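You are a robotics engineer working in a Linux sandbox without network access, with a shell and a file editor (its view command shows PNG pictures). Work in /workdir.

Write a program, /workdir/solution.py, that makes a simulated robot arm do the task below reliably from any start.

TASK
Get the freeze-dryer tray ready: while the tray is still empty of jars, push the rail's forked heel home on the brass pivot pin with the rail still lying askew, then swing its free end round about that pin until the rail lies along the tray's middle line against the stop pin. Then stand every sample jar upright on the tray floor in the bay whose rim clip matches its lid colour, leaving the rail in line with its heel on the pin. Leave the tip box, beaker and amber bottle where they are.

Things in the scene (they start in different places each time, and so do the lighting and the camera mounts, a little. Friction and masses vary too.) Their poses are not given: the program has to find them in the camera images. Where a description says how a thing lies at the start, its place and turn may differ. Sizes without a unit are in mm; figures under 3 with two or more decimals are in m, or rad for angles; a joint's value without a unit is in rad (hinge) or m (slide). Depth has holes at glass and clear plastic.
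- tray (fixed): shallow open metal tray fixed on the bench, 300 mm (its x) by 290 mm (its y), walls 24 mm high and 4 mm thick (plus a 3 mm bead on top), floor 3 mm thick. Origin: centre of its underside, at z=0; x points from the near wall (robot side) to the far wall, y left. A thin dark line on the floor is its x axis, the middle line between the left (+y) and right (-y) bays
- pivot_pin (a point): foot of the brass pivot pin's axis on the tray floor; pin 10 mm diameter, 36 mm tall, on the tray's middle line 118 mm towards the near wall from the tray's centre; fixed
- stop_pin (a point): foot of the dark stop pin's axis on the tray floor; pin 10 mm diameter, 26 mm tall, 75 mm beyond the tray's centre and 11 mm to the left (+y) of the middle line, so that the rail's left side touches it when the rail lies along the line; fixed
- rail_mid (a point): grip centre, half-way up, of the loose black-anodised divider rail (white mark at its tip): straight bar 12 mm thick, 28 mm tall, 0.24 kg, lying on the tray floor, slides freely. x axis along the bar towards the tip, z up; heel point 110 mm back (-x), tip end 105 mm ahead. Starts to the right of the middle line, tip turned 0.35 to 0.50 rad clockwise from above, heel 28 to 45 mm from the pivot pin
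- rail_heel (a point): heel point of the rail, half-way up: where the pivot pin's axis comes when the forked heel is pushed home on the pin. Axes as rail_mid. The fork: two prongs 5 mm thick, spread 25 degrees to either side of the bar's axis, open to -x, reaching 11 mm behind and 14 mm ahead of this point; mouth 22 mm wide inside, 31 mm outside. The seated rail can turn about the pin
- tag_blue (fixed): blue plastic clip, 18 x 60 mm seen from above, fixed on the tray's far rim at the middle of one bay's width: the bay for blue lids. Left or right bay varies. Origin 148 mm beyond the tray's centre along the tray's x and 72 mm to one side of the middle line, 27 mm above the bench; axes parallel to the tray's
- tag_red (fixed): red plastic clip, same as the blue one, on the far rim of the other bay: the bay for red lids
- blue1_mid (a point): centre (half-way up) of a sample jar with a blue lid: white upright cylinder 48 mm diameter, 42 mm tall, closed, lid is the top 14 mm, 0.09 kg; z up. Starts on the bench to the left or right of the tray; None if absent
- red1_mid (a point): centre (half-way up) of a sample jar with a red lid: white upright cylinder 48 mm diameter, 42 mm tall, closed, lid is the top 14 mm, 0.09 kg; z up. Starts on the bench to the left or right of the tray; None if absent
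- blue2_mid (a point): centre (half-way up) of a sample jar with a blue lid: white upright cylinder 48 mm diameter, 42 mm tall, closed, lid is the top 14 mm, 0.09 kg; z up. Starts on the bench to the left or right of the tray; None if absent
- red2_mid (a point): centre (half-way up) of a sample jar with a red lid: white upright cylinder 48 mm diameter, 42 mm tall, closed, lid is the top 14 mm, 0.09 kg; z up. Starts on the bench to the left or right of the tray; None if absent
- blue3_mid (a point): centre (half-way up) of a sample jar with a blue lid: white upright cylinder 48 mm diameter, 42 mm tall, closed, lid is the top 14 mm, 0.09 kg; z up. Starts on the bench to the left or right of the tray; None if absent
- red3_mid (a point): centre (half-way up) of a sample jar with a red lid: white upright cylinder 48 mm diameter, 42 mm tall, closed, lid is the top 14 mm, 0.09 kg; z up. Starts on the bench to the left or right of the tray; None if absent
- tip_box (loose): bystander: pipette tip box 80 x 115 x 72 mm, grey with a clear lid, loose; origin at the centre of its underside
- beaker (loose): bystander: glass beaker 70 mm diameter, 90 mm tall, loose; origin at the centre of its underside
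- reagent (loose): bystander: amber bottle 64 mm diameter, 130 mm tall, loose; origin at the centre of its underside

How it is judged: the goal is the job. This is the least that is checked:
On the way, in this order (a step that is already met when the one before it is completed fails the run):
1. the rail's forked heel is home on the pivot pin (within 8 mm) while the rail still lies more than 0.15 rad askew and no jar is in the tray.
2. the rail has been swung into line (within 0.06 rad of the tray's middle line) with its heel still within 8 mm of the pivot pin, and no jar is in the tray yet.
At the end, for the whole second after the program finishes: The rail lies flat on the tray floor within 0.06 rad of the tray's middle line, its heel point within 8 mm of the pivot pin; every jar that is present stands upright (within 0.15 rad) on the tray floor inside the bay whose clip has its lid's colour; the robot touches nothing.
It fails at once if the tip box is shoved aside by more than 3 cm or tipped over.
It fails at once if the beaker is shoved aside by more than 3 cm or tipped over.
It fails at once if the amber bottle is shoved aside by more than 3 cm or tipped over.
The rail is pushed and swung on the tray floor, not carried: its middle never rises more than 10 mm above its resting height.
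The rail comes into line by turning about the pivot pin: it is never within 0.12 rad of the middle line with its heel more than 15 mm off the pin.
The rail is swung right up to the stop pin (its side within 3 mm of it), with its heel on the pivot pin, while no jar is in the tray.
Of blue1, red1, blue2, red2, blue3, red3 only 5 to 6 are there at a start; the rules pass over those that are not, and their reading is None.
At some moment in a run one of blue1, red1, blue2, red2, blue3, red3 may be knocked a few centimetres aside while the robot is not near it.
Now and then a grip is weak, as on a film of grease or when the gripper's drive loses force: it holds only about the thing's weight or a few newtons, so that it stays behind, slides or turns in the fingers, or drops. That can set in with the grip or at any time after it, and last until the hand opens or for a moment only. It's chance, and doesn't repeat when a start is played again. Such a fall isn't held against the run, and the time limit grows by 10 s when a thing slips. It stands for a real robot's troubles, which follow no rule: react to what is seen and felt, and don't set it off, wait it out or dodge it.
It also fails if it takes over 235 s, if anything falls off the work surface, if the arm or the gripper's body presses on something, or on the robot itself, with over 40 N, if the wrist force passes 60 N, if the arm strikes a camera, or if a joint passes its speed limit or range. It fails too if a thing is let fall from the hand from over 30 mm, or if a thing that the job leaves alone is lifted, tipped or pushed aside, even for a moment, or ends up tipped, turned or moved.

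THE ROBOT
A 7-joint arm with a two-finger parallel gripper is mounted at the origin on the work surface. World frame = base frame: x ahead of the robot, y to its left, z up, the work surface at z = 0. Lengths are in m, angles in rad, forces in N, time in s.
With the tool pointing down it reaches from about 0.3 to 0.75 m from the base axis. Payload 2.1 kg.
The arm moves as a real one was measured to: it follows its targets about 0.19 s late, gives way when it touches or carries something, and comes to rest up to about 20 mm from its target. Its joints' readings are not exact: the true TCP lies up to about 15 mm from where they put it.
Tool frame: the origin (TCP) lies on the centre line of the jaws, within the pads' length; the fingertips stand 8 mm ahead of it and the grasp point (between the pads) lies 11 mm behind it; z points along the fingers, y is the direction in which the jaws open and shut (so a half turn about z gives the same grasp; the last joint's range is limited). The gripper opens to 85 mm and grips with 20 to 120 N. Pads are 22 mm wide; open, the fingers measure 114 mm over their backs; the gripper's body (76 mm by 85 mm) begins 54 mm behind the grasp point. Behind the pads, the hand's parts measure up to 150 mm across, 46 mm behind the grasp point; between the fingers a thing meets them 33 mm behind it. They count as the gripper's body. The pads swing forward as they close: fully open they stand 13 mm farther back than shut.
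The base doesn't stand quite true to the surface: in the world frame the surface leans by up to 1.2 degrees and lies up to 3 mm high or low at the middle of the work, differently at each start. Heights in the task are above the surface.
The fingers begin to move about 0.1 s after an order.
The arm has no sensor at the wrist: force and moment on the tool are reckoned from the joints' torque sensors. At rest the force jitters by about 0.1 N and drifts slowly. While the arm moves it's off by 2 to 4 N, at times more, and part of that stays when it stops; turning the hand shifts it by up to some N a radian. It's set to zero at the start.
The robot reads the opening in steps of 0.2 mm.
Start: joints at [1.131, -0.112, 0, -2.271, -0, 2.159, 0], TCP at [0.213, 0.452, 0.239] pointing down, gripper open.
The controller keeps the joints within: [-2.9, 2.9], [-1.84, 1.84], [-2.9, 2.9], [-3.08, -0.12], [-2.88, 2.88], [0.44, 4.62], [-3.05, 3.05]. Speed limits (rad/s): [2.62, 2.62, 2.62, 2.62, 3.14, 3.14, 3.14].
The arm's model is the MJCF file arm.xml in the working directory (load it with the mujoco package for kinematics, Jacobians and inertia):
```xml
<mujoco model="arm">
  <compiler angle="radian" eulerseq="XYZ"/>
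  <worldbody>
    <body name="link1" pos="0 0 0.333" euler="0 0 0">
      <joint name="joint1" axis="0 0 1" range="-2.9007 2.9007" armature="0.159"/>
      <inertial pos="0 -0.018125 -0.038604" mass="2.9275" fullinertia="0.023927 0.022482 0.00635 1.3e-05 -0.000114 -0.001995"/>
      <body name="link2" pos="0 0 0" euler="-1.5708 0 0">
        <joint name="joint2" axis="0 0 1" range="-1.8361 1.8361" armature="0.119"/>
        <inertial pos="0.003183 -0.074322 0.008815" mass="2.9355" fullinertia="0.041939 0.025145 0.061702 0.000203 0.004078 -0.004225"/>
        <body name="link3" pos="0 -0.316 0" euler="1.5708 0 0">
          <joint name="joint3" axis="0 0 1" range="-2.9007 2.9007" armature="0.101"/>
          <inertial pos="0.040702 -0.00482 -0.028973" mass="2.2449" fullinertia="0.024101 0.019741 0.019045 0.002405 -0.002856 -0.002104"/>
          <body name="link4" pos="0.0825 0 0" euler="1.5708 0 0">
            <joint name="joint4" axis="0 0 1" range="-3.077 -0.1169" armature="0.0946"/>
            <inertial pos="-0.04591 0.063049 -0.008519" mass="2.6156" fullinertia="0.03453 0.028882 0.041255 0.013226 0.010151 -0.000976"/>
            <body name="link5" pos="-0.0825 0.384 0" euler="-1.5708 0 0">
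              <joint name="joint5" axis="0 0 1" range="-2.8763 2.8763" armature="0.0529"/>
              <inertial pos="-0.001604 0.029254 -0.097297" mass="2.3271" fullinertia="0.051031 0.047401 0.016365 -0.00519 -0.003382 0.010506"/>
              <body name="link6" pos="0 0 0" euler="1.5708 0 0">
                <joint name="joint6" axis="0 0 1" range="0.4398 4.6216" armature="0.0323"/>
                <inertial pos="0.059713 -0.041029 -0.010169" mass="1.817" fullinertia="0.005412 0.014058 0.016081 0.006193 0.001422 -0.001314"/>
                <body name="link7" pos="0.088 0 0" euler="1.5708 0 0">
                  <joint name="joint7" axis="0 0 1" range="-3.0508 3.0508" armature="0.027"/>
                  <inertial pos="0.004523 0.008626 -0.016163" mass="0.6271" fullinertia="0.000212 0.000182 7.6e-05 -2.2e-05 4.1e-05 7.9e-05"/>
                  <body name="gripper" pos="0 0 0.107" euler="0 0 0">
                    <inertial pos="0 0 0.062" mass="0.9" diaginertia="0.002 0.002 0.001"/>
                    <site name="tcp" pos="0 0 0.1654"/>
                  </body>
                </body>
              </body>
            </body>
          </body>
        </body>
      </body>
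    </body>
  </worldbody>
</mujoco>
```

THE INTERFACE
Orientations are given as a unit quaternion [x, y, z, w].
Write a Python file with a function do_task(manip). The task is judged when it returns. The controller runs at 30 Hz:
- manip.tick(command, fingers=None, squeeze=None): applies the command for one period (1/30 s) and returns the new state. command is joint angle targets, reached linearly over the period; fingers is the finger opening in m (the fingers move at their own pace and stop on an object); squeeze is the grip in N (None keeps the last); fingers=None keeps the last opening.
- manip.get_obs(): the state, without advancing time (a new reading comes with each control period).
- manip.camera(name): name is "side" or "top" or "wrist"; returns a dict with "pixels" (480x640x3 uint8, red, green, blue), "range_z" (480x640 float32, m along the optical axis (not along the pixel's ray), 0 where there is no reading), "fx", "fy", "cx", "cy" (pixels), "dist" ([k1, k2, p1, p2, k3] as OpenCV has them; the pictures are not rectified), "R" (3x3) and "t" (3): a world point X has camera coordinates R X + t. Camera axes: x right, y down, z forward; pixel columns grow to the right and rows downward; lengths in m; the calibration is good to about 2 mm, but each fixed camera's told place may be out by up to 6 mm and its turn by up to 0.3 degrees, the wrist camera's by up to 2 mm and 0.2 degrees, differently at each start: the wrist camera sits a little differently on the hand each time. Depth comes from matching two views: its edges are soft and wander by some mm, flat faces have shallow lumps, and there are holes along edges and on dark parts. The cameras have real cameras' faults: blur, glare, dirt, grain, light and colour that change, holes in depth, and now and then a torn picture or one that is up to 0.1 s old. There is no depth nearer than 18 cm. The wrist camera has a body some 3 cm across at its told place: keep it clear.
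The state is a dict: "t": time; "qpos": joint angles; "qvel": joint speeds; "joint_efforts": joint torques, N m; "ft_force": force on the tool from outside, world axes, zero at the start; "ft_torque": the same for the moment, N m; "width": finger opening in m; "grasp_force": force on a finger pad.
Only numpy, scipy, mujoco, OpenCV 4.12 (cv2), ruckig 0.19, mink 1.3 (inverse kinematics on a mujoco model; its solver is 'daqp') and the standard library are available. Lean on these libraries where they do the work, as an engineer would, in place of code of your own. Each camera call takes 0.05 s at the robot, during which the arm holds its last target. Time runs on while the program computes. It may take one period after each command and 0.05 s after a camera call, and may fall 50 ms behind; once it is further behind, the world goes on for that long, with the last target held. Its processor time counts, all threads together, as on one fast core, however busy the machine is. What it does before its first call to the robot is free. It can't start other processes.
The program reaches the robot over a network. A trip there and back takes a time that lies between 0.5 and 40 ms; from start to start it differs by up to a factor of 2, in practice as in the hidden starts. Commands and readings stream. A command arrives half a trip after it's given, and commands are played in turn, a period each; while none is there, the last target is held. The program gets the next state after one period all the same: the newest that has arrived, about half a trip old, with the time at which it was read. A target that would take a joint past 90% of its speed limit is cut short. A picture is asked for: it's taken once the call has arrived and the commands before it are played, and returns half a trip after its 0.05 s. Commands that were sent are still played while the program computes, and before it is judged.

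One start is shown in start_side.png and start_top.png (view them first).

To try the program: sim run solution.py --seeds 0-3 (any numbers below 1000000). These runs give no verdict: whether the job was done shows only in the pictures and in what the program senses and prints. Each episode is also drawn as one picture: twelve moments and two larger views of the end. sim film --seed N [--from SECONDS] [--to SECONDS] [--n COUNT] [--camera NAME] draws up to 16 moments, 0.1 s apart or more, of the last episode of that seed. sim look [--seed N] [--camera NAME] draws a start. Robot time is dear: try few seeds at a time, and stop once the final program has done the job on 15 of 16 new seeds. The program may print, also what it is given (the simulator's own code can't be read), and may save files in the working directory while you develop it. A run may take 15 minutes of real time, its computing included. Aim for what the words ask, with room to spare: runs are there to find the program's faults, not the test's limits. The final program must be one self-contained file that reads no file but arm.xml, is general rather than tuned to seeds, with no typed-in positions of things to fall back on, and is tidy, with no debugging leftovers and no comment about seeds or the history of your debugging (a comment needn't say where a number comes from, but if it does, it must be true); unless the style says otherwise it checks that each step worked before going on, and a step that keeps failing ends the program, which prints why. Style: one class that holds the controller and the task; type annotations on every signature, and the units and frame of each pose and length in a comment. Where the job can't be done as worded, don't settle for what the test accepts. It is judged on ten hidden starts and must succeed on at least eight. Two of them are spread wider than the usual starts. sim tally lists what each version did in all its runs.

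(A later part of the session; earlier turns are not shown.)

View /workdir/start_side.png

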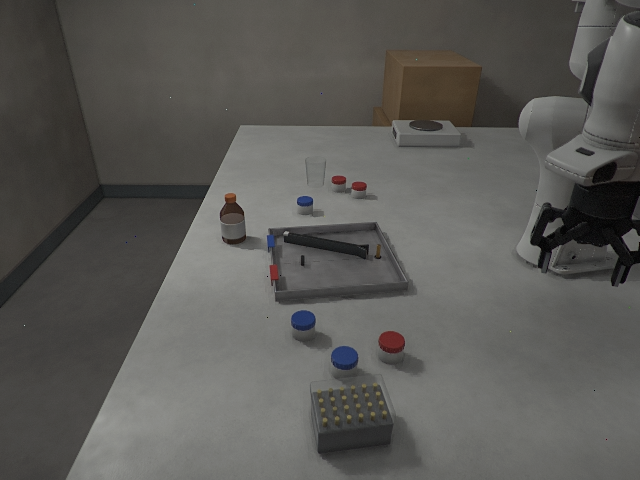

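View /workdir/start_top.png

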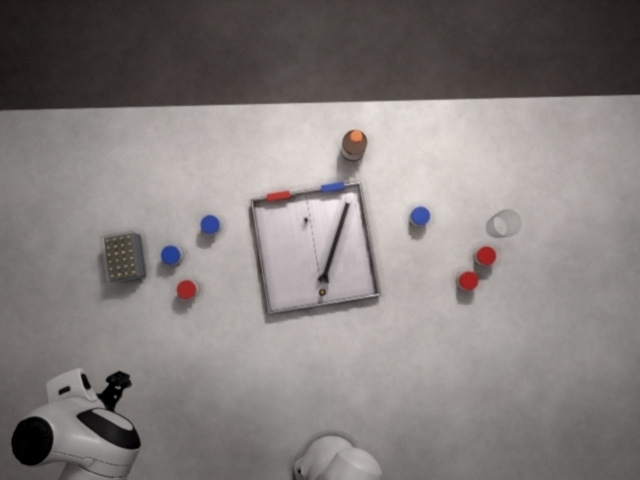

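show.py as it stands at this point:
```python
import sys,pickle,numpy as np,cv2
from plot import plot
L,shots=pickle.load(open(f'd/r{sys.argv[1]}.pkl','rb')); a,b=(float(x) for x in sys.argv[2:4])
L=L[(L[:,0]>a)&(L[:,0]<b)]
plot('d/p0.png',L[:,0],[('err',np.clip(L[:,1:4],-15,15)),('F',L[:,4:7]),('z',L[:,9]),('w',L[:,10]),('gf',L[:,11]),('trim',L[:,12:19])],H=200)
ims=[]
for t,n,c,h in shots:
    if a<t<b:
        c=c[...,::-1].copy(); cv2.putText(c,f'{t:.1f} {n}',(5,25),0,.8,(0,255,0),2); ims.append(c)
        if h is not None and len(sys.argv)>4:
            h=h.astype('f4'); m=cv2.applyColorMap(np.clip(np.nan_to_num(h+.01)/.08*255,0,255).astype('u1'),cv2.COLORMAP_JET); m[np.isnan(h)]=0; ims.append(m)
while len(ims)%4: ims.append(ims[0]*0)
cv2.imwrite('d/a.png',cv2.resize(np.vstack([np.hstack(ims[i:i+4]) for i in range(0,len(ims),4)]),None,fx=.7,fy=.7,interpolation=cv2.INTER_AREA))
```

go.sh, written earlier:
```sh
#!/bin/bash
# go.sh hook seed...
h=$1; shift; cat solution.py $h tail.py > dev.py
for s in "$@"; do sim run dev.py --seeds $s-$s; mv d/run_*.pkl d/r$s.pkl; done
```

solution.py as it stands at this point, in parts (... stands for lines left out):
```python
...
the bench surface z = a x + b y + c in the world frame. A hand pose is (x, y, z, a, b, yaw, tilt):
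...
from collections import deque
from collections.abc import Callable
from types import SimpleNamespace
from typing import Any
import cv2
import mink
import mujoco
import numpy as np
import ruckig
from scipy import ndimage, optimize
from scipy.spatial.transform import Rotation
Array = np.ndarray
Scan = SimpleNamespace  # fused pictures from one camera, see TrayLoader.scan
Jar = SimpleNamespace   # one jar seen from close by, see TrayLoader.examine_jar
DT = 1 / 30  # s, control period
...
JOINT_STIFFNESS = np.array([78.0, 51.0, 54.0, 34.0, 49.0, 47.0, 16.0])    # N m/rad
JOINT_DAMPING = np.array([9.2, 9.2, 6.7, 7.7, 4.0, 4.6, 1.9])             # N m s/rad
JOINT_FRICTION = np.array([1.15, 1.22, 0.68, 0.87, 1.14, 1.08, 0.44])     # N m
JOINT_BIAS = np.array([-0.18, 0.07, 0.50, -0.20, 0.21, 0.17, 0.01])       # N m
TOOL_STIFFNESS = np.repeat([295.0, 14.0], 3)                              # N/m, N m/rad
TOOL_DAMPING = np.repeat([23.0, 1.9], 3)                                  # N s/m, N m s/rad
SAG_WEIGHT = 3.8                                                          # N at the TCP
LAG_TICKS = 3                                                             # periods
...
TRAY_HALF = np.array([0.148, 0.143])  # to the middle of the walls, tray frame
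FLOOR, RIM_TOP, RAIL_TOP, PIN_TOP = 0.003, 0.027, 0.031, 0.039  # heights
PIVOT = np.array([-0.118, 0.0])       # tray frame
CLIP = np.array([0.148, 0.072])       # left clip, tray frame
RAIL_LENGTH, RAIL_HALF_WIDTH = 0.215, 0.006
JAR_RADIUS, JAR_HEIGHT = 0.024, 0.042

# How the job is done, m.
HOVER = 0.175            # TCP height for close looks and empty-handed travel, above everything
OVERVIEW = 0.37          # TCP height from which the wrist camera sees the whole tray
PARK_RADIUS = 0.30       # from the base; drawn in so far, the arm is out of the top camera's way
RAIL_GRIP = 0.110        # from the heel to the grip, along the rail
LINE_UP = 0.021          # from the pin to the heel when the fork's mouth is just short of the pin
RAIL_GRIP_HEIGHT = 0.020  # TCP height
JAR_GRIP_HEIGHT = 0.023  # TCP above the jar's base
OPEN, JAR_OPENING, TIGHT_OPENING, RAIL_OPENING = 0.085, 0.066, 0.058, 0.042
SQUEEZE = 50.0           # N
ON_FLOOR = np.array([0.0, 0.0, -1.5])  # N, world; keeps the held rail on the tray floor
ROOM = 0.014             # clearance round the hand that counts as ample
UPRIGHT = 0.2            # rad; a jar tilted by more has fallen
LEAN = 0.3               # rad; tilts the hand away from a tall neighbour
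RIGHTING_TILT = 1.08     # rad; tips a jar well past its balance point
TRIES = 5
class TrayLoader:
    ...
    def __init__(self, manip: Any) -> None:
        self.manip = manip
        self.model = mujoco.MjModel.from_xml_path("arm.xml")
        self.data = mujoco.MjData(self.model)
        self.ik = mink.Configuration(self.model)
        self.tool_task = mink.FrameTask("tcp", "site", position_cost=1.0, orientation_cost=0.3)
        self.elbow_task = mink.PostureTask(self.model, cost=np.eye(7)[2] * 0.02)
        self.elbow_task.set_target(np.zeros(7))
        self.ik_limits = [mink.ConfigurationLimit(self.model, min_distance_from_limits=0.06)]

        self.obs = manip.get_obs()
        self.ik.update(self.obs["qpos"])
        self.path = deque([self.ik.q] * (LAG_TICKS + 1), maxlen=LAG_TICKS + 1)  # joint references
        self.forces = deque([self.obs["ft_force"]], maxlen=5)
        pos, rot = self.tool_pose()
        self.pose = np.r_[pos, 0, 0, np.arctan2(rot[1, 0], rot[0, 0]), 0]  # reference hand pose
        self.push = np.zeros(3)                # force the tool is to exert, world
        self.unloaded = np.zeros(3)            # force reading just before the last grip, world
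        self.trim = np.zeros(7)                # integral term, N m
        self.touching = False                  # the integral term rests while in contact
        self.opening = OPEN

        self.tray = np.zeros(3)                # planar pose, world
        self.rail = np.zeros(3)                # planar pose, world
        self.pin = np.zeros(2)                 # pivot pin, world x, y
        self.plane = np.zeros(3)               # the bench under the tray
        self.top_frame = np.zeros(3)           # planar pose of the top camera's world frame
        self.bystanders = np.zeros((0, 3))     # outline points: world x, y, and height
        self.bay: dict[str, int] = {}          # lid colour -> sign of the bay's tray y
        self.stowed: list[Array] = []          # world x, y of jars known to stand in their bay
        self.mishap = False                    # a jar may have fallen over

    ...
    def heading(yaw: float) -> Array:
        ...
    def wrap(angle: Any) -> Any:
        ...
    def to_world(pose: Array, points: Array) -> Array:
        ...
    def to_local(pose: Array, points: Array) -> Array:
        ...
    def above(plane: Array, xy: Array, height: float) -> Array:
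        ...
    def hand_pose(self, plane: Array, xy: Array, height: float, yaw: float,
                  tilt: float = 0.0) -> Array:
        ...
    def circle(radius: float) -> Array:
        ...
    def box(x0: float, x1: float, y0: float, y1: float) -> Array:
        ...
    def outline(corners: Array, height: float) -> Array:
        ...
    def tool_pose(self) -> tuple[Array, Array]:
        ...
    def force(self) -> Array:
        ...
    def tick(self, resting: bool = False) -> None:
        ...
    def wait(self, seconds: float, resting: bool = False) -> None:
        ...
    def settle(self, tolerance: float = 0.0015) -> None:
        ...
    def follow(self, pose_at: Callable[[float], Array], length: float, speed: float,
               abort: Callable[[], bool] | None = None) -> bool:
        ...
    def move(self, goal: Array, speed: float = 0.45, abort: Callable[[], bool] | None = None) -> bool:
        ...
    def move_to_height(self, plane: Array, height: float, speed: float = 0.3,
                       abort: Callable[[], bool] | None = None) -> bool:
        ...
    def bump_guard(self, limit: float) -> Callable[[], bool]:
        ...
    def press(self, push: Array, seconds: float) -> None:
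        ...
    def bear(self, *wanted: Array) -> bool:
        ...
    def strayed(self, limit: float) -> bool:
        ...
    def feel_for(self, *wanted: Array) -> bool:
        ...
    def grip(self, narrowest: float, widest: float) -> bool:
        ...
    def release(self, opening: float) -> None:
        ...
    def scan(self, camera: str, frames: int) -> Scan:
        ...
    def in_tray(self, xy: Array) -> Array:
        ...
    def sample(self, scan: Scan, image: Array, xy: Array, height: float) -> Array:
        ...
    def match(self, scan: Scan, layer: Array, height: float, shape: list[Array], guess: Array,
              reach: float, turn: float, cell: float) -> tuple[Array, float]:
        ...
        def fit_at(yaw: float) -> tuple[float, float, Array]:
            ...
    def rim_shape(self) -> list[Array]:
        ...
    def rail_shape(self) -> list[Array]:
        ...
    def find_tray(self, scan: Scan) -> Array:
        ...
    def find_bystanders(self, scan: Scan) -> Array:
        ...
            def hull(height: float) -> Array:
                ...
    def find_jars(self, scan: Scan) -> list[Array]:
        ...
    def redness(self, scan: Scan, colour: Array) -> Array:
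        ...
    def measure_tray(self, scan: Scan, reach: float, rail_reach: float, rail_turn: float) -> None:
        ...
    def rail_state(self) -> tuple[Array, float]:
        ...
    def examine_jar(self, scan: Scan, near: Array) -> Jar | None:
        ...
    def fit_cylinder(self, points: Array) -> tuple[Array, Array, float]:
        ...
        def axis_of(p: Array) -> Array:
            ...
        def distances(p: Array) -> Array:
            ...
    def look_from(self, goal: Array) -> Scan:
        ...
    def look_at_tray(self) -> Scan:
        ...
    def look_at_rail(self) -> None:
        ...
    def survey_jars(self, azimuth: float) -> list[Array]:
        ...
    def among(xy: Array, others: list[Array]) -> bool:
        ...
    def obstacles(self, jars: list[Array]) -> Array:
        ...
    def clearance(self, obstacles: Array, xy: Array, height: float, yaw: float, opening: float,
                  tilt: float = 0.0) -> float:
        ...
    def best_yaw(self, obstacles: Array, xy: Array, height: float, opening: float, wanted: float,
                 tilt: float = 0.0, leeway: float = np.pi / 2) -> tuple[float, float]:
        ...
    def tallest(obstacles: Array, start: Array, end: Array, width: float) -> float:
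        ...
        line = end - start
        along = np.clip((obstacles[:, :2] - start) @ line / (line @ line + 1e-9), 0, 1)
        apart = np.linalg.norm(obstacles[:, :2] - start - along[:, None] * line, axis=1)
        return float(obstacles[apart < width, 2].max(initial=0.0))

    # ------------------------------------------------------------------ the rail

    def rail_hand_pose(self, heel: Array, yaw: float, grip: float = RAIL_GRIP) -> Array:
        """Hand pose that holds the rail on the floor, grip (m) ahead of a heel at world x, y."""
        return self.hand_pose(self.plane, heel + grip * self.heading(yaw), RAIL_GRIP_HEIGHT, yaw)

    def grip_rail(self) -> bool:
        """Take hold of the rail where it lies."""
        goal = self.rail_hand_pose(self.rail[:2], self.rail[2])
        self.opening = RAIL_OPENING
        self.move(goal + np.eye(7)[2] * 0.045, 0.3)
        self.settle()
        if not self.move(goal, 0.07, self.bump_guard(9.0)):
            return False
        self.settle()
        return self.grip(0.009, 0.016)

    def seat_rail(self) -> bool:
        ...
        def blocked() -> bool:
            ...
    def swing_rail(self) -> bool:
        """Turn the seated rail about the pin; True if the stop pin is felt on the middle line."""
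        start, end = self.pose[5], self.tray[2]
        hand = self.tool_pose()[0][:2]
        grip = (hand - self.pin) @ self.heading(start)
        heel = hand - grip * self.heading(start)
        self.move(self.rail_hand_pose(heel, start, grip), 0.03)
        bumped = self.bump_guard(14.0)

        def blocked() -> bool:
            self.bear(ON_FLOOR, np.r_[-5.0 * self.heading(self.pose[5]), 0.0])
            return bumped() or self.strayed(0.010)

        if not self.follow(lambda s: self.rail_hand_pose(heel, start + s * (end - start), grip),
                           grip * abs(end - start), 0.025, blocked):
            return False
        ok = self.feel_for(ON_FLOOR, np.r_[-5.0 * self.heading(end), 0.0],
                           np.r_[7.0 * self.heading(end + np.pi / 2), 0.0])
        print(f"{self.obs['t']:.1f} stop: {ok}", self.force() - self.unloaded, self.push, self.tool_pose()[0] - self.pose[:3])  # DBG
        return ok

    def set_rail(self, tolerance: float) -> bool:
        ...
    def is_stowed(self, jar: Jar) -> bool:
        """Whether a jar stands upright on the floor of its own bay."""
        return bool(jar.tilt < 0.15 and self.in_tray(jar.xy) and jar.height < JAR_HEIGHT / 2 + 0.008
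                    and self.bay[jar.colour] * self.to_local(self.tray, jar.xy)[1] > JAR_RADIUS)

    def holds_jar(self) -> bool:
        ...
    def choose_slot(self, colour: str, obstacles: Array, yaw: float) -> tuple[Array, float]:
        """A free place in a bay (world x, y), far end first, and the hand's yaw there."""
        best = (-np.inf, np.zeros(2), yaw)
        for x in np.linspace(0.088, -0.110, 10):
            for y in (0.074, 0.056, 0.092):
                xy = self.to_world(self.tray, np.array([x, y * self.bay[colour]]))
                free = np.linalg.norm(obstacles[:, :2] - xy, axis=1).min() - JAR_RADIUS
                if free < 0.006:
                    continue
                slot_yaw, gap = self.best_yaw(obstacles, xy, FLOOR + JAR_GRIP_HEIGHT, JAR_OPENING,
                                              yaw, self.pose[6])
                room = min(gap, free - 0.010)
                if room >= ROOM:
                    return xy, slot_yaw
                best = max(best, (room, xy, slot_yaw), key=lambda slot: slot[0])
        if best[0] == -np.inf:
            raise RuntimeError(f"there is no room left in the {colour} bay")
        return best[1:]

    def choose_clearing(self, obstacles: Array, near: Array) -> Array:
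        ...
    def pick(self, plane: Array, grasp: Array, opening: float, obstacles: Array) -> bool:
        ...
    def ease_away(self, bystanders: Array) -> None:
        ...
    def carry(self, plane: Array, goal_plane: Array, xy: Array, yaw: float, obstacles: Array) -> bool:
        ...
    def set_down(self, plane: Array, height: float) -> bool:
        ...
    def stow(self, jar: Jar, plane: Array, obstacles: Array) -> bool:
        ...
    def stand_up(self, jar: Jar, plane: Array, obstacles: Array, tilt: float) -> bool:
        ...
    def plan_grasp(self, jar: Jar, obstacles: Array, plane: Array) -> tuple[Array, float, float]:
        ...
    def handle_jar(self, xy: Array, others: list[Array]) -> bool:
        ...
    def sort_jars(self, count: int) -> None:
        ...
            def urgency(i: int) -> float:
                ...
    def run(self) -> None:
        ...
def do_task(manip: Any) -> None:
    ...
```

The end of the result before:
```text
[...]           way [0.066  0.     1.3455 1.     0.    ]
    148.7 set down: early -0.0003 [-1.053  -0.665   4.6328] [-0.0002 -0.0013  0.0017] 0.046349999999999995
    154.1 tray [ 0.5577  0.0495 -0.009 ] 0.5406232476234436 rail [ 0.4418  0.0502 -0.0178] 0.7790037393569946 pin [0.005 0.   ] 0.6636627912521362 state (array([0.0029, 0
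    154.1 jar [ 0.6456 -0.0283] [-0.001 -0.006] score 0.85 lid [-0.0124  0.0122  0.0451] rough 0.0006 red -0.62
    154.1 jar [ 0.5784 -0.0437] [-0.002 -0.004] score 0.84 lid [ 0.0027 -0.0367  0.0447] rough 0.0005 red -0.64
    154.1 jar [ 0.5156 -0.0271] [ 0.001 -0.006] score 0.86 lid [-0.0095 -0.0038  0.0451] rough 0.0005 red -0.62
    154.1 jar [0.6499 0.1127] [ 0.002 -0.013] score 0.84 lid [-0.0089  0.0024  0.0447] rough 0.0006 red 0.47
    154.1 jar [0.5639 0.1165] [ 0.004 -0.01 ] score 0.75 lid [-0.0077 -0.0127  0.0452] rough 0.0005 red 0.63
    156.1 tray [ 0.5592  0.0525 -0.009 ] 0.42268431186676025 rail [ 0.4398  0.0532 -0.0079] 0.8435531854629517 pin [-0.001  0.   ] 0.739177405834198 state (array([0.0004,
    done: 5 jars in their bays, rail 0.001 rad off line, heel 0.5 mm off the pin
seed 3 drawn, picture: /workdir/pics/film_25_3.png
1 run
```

```bash
cd /workdir; sim film --seed 3 --from 41 --to 49 --n 12 --camera side; python show.py 3 30 52; python - <<'E'
import pickle,numpy as np
for s in (1,3,28,51):
    L,_=pickle.load(open(f'd/r{s}.pkl','rb')); low=(L[:,9]<.13)&(L[:,0]>28)
    print(s,'zerr min',L[:,3].min(),'low: lateral',np.hypot(L[low,1],L[low,2]).max(),'z',L[low,3].min(),L[low,3].max())
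E
```

View /workdir/pics/film_25_3.png

```text
picture: /workdir/pics/part_0_3.png
1 zerr min -7.067404522893534 low: lateral 4.839169416402491 z -3.3459967963897217 3.3775327982620285
3 zerr min -10.220460498009787 low: lateral 7.380232133458253 z -4.398878789942502 7.367547861609796
28 zerr min -9.111219374885515 low: lateral 5.013551978315751 z -4.074841383581183 2.243266128752055
51 zerr min -8.278239248807079 low: lateral 5.3531617201475505 z -4.209609064735408 2.782847975555468
```

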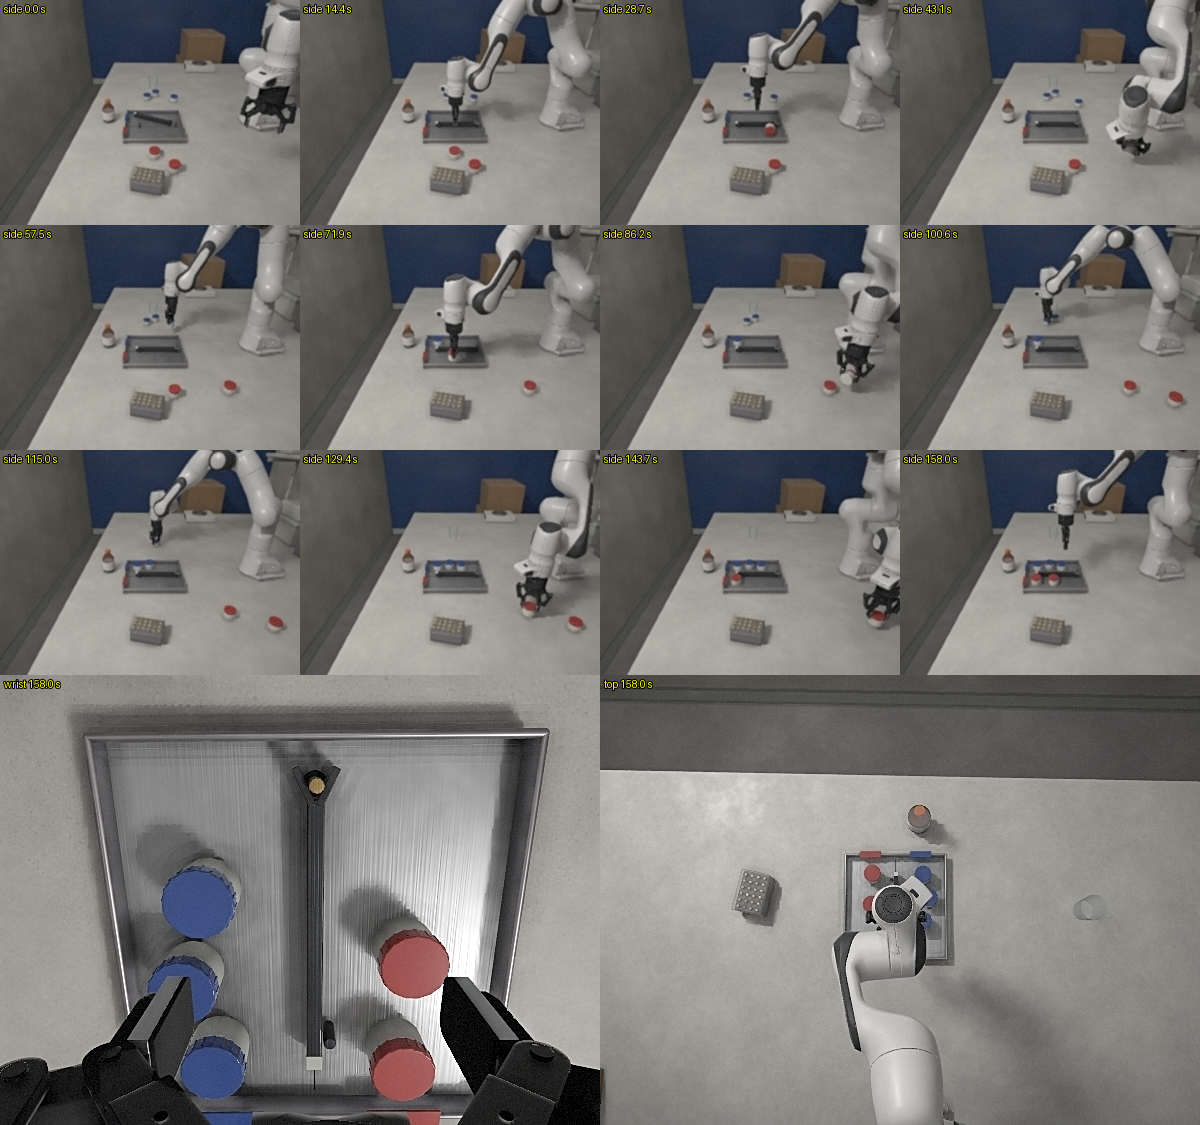

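```bash
cd /workdir; cat > ed.py <<'E'
s=open('solution.py').read()
def rep(a,b):
    global s
    assert s.count(a)==1,(a,s.count(a)); s=s.replace(a,b)
def between(a,b,new):
    global s
    i=s.index(a); j=s.index(b,i); s=s[:i]+new+s[j:]
def save(): open('solution.py','w').write(s)
E
python - <<'E'
from ed import *
rep('''        for x in np.linspace(0.088, -0.110, 10):
            for y in (0.074, 0.056, 0.092):
''','''        for y in (0.074, 0.092, 0.056):
            for x in np.linspace(0.088, -0.110, 10):
''')
rep("free - 0.010","free - 0.014")
rep("self.to_local(self.tray, jar.xy)[1] > JAR_RADIUS)","self.to_local(self.tray, jar.xy)[1] > 0.034)")
rep('''"""Whether a jar stands upright on the floor of its own bay."""''','''"""Whether a jar stands upright on the floor of its own bay, clear of the rail's place."""''')
rep("RAIL_GRIP = 0.110        # from the heel to the grip, along the rail","RAIL_GRIPS = (0.110, 0.085, 0.135, 0.060, 0.160)  # from the heel, along the rail; best first")
rep('''def rail_hand_pose(self, heel: Array, yaw: float, grip: float = RAIL_GRIP) -> Array:
        """Hand pose that holds the rail on the floor, grip (m) ahead of a heel at world x, y."""
        return self.hand_pose(self.plane, heel + grip * self.heading(yaw), RAIL_GRIP_HEIGHT, yaw)''','''def rail_hand_pose(self, heel: Array, yaw: float) -> Array:
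        """Hand pose that holds the rail on the floor with its heel at a world x, y."""
        xy = heel + self.rail_grip * self.heading(yaw)
        return self.hand_pose(self.plane, xy, RAIL_GRIP_HEIGHT, yaw)''')
rep('''        """Take hold of the rail where it lies."""
''','''        """Take hold of the rail where it lies, at a place with no jar beside it."""
        def room(grip: float) -> float:
            return min((self.clearance(self.outline(xy + self.circle(JAR_RADIUS), JAR_HEIGHT + FLOOR),
                                       self.to_world(self.rail, np.array([grip, 0.0])),
                                       RAIL_GRIP_HEIGHT, self.rail[2], RAIL_OPENING)
                        for xy in self.stowed), default=1.0)

        self.rail_grip = max(RAIL_GRIPS, key=lambda grip: min(room(grip), 0.008))
''')
rep('''        grip = (hand - self.pin) @ self.heading(start)
        heel = hand - grip * self.heading(start)
        self.move(self.rail_hand_pose(heel, start, grip), 0.03)''','''        self.rail_grip = (hand - self.pin) @ self.heading(start)
        heel = hand - self.rail_grip * self.heading(start)
        self.move(self.rail_hand_pose(heel, start), 0.03)''')
rep('''(end - start), grip),
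                           grip * abs''','''(end - start)),
                           self.rail_grip * abs''')
rep('''        self.pin = np.zeros(2) ''','''        self.rail_grip = RAIL_GRIPS[0]         # from the heel to the hand, along the rail
        self.pin = np.zeros(2) ''')
save()
E
./go.sh hook1.py 51 | cut -c1-170 | grep -v -e hole -e survey | tail -32; cp pics/$(ls -t pics | head -1) d/b.png
(echo 'SPOTS=[((-.02,.02),0)]'; cat hook2.py; cat <<'E'
    ex=T.examine_jar; fl=[0]
    def examine(s,near):
        j=ex(s,near)
        if j and j.tilt>1 and not fl[0]: fl[0]=1; j.heading+=np.pi; print('TEST flip')
        return j
    T.examine_jar=examine
    sj=T.survey_jars
    def survey(a):
        J=sj(a); return [j for j in J if j[1]>-.1 and np.linalg.norm(j-[.48,.38])>.03]
    T.survey_jars=survey
    so=T.sort_jars; st=[0]
    def sort(c):
        so(1)
        if not st[0]:
            st[0]=1; print('TEST shove rail'); T.look_at_rail(); T.grip_rail(); T.move(T.rail_hand_pose(T.pin+.006*T.heading(T.tray[2]),T.tray[2]-.13),.03); T.release(.042); T.move_to_height(T.plane,.17)
    T.sort_jars=sort
E
) > h.py
./go.sh h.py 3 | cut -c1-170 | grep -v -e hole -e survey
```

```text
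    29.4 set down: early -0.0009 [-2.0419  1.7256  4.4756] [-0.0009  0.      0.0011] 0.046575
    34.9 jar [0.4343 0.2404] [-0.008  0.006] score 0.85 lid [ 0.0112 -0.0088  0.0419] rough 0.0004 red -0.54
          way [0.066  0.     0.5056 0.076  0.    ]
    42.7 set down: early 0.0005 [-1.7293  0.3813  7.6434] [-0.0007 -0.0006  0.0025] 0.046349999999999995
    48.3 jar [0.6214 0.2647] [-0.002  0.008] score 0.87 lid [ 0.0071 -0.0063  0.0419] rough 0.0004 red 0.67
          way [0.066  0.     0.4027 0.0342 0.    ]
    57.1 set down: early -0.0029 [0.5401 0.8406 4.4732] [-0.0005  0.0001 -0.0009] 0.046575
    63.0 jar [ 0.5161 -0.3874] [ 0.005 -0.007] score 0.88 lid [ 0.0055 -0.0051  0.0419] rough 0.0004 red -0.46
          way [ 0.066   0.     -1.1674  0.0252  0.    ]
    72.8 set down: early -0.0002 [-1.7736  0.7345  6.4841] [-0.0011  0.0015  0.0018] 0.046575
    78.3 jar [ 0.4287 -0.4502] [ 0.004 -0.01 ] score 0.87 lid [0.0047 0.003  0.0418] rough 0.0004 red 0.36
          way [ 0.066   0.     -0.8098  0.0342  0.    ]
    87.8 set down: early -0.0023 [-1.3378  2.1943  3.0584] [-0.0005  0.0014 -0.0003] 0.046575
    93.5 jar [0.4657 0.4218] [-0.01   0.007] score 0.78 lid [ 0.0098 -0.0004  0.0417] rough 0.0004 red 0.47
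          way [0.066  0.     0.7359 0.     0.    ]
          way [0.066  0.3    0.7359 0.     0.    ]
          way [ 0.066  -0.3     0.0814  0.0072  0.    ]
          way [0.058  0.     0.7359 0.     0.    ]
          way [0.058  0.3    0.7359 0.     0.    ]
          way [ 0.058  -0.3     0.0814  0.0072  0.    ]
    103.7 set down: early -0.0007 [0.4339 1.8206 4.9532] [-0.0003  0.0011  0.0013] 0.046575
    108.8 tray [ 0.5626 -0.0496 -0.1055] 0.5424648523330688 rail [ 0.447  -0.0364 -0.111 ] 0.7850345969200134 pin [0.0045 0.001 ] 0.8772697448730469 state (array([0.0027,
    108.8 jar [0.6584 0.0057] [-0.001 -0.012] score 0.87 lid [-0.0082  0.0052  0.0452] rough 0.0005 red -0.51
    108.8 jar [0.5729 0.016 ] [ 0.001 -0.011] score 0.86 lid [0.0008 0.0106 0.045 ] rough 0.0005 red -0.47
    108.8 jar [ 0.6408 -0.1374] [-0.003 -0.008] score 0.91 lid [0.007  0.0001 0.0448] rough 0.0005 red 0.54
    108.8 jar [0.4873 0.0283] [ 0.003 -0.008] score 0.81 lid [-0.0107  0.0024  0.0446] rough 0.0006 red -0.44
    108.8 jar [ 0.5553 -0.1252] [-0.001 -0.005] score 0.90 lid [0.0101 0.0126 0.0448] rough 0.0005 red 0.44
    108.8 jar [ 0.4628 -0.1129] [-0.006 -0.002] score 0.82 lid [-0.0096 -0.0069  0.045 ] rough 0.0006 red 0.47
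    110.9 tray [ 0.5656 -0.0466 -0.1055] 0.41399702429771423 rail [ 0.447  -0.0334 -0.111 ] 0.8500922322273254 pin [-0.001  0.001] 0.8170695304870605 state (array([0.0002
    done: 6 jars in their bays, rail 0.005 rad off line, heel 0.3 mm off the pin
seed 51 drawn, picture: /workdir/pics/film_26_51.png
1 run
seed 3: ran (122.87 s, 3.57 s of it while the program computed)
  peaks (forces smoothed over 0.04 s; joint_speed as a share of its limit): {'wrist_N': 12.29, 'joint_speed': 0.61}
  printed:
    top tray [0.5502 0.057  0.0072] 0.44254887104034424
    3.0 tray [ 0.5607  0.0495 -0.009 ] 0.6821867227554321 rail [ 0.4763  0.0379 -0.4708] 0.7346806526184082 pin [0. 0.] 0.3930754065513611 state (array([-0.0357, -0.0039]
    clips 0.44784164 -0.7015384
    5.0 tray [ 0.5592  0.054  -0.009 ] 0.3730713129043579 rail [ 0.4732  0.0416 -0.4675] 0.8350712060928345 pin [-0.0005 -0.0015] 0.7339823246002197 state (array([-0.0344
    11.1 seat: True [ 6.2669 -3.2966  1.4443] [-12.3693   6.2438  -0.7081] [-0.0003  0.0037 -0.0007]
    14.3 stop: True [ 5.215  -6.564   1.2158] [-7.0268  9.3621 -1.9397] [-0.0007  0.0019 -0.0001]
    17.1 tray [ 0.5592  0.0525 -0.009 ] 0.41295555233955383 rail [ 0.4397  0.0535 -0.009 ] 0.8268488049507141 pin [-0.001   0.0005] 0.7560405731201172 state (array([0.000
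    21.3 jar [0.5598 0.2959] [0.001 0.003] score 0.87 lid [-0.0061 -0.0061  0.0419] rough 0.0004 red 0.64
          way [0.066  0.     0.4863 0.04   0.    ]
    TEST drop (-0.02, 0.02) 0
    a jar slipped from the fingers
    33.2 jar [0.4772 0.1187] [-0.002  0.003] score 0.67 lid [0.0137 0.0265 0.0482] rough 0.0020 red 0.05
       cylinder [0.4778 0.12   0.026 ] [0.1828 0.9826 0.0334] 0.0003007697791952979
    TEST flip
          way [0.066  0.     7.67   0.0159 1.08  ]
          way [ 0.066   0.     -0.184   0.0114  0.    ]
          way [0.058  0.     7.67   0.0198 1.08  ]
          way [ 0.058   0.     -0.184   0.0149  0.    ]
    43.9 set down: early 0.0037 [-0.892  -0.5685  6.9592] [ 0.0002 -0.0011  0.0057] 0.045675
    50.6 jar [0.2585 0.3559] [-0.002  0.006] score 0.75 lid [-0.0009 -0.0027  0.0419] rough 0.0004 red -0.01
          way [0.066  0.     0.9425 1.     1.08  ]
          way [0.058  0.     0.9425 1.     1.08  ]
    59.2 set down: early -0.0001 [-0.1566  0.2266  2.631 ] [0.0004 0.0002 0.0019] 0.04545
    65.7 jar [0.2561 0.3601] [-0.003  0.008] score 0.65 lid [-0.0418 -0.0315  0.0453] rough 0.0020 red 0.08
       cylinder [0.2564 0.3605 0.023 ] [-0.6238 -0.7801  0.0479] 0.0003389351718944035
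          way [0.066  0.     0.8963 1.     1.08  ]
          way [0.066  0.     2.4671 1.     0.    ]
          way [0.058  0.     0.8963 1.     1.08  ]
          way [0.058  0.     2.4671 1.     0.    ]
    74.4 set down: early -0.0022 [-0.1252 -0.761   0.3967] [ 0.0011 -0.0002 -0.0002] 0.045675
    81.0 jar [0.2591 0.3598] [-0.001  0.006] score 0.86 lid [-0.0063 -0.0037  0.0418] rough 0.0004 red 0.86
          way [0.066  0.     0.9467 1.     0.    ]
    89.6 set down: early -0.0009 [-1.387  -1.1331  3.5273] [-0.0005 -0.0016  0.0011] 0.046349999999999995
    TEST shove rail
    95.0 tray [ 0.5592  0.0525 -0.009 ] 0.4075588285923004 rail [ 0.4397  0.0542 -0.0156] 0.8456513285636902 pin [-0.001  0.   ] 0.7826477885246277 state (array([ 0.0005,
    103.2 tray [ 0.5577  0.0495 -0.009 ] 0.5284523963928223 rail [ 0.448   0.0467 -0.15  ] 0.735434889793396 pin [0.0035 0.0005] 0.6496394276618958 state (array([-0.0053,
    103.2 jar [0.6509 0.1137] [ 0.003 -0.012] score 0.87 lid [-0.0084  0.0183  0.0447] rough 0.0005 red 0.50
    105.2 tray [ 0.5592  0.0525 -0.009 ] 0.4674620032310486 rail [ 0.446   0.0497 -0.15  ] 0.8646972179412842 pin [-0.001   0.0005] 0.7745435237884521 state (array([-0.00
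    110.5 seat: True [6.7009 0.5633 2.3763] [-14.7511   2.2291   2.5317] [-0.0008  0.0025 -0.0009]
    112.3 stop: True [ 5.6057 -6.5757  1.2259] [-3.7543  9.2794 -4.7356] [-0.0001  0.0019 -0.0006]
    115.1 tray [ 0.5592  0.0525 -0.009 ] 0.41080978512763977 rail [ 0.4402  0.054  -0.009 ] 0.825809895992279 pin [-0.001   0.0005] 0.7649989724159241 state (array([0., 0
    119.0 tray [ 0.5577  0.0495 -0.009 ] 0.5308035016059875 rail [ 0.4418  0.0512 -0.0178] 0.7666513323783875 pin [ 0.0045 -0.0005] 0.6477856636047363 state (array([ 0.00
    119.0 jar [0.6499 0.1137] [ 0.002 -0.012] score 0.86 lid [0.0001 0.0043 0.0448] rough 0.0005 red 0.50
    121.0 tray [ 0.5592  0.0525 -0.009 ] 0.4182610809803009 rail [ 0.4398  0.0532 -0.0079] 0.8492750525474548 pin [-0.001   0.0005] 0.7810577154159546 state (array([0.000
    done: 1 jars in their bays, rail 0.001 rad off line, heel 0.9 mm off the pin
seed 3 drawn, picture: /workdir/pics/film_27_3.png
1 run
```

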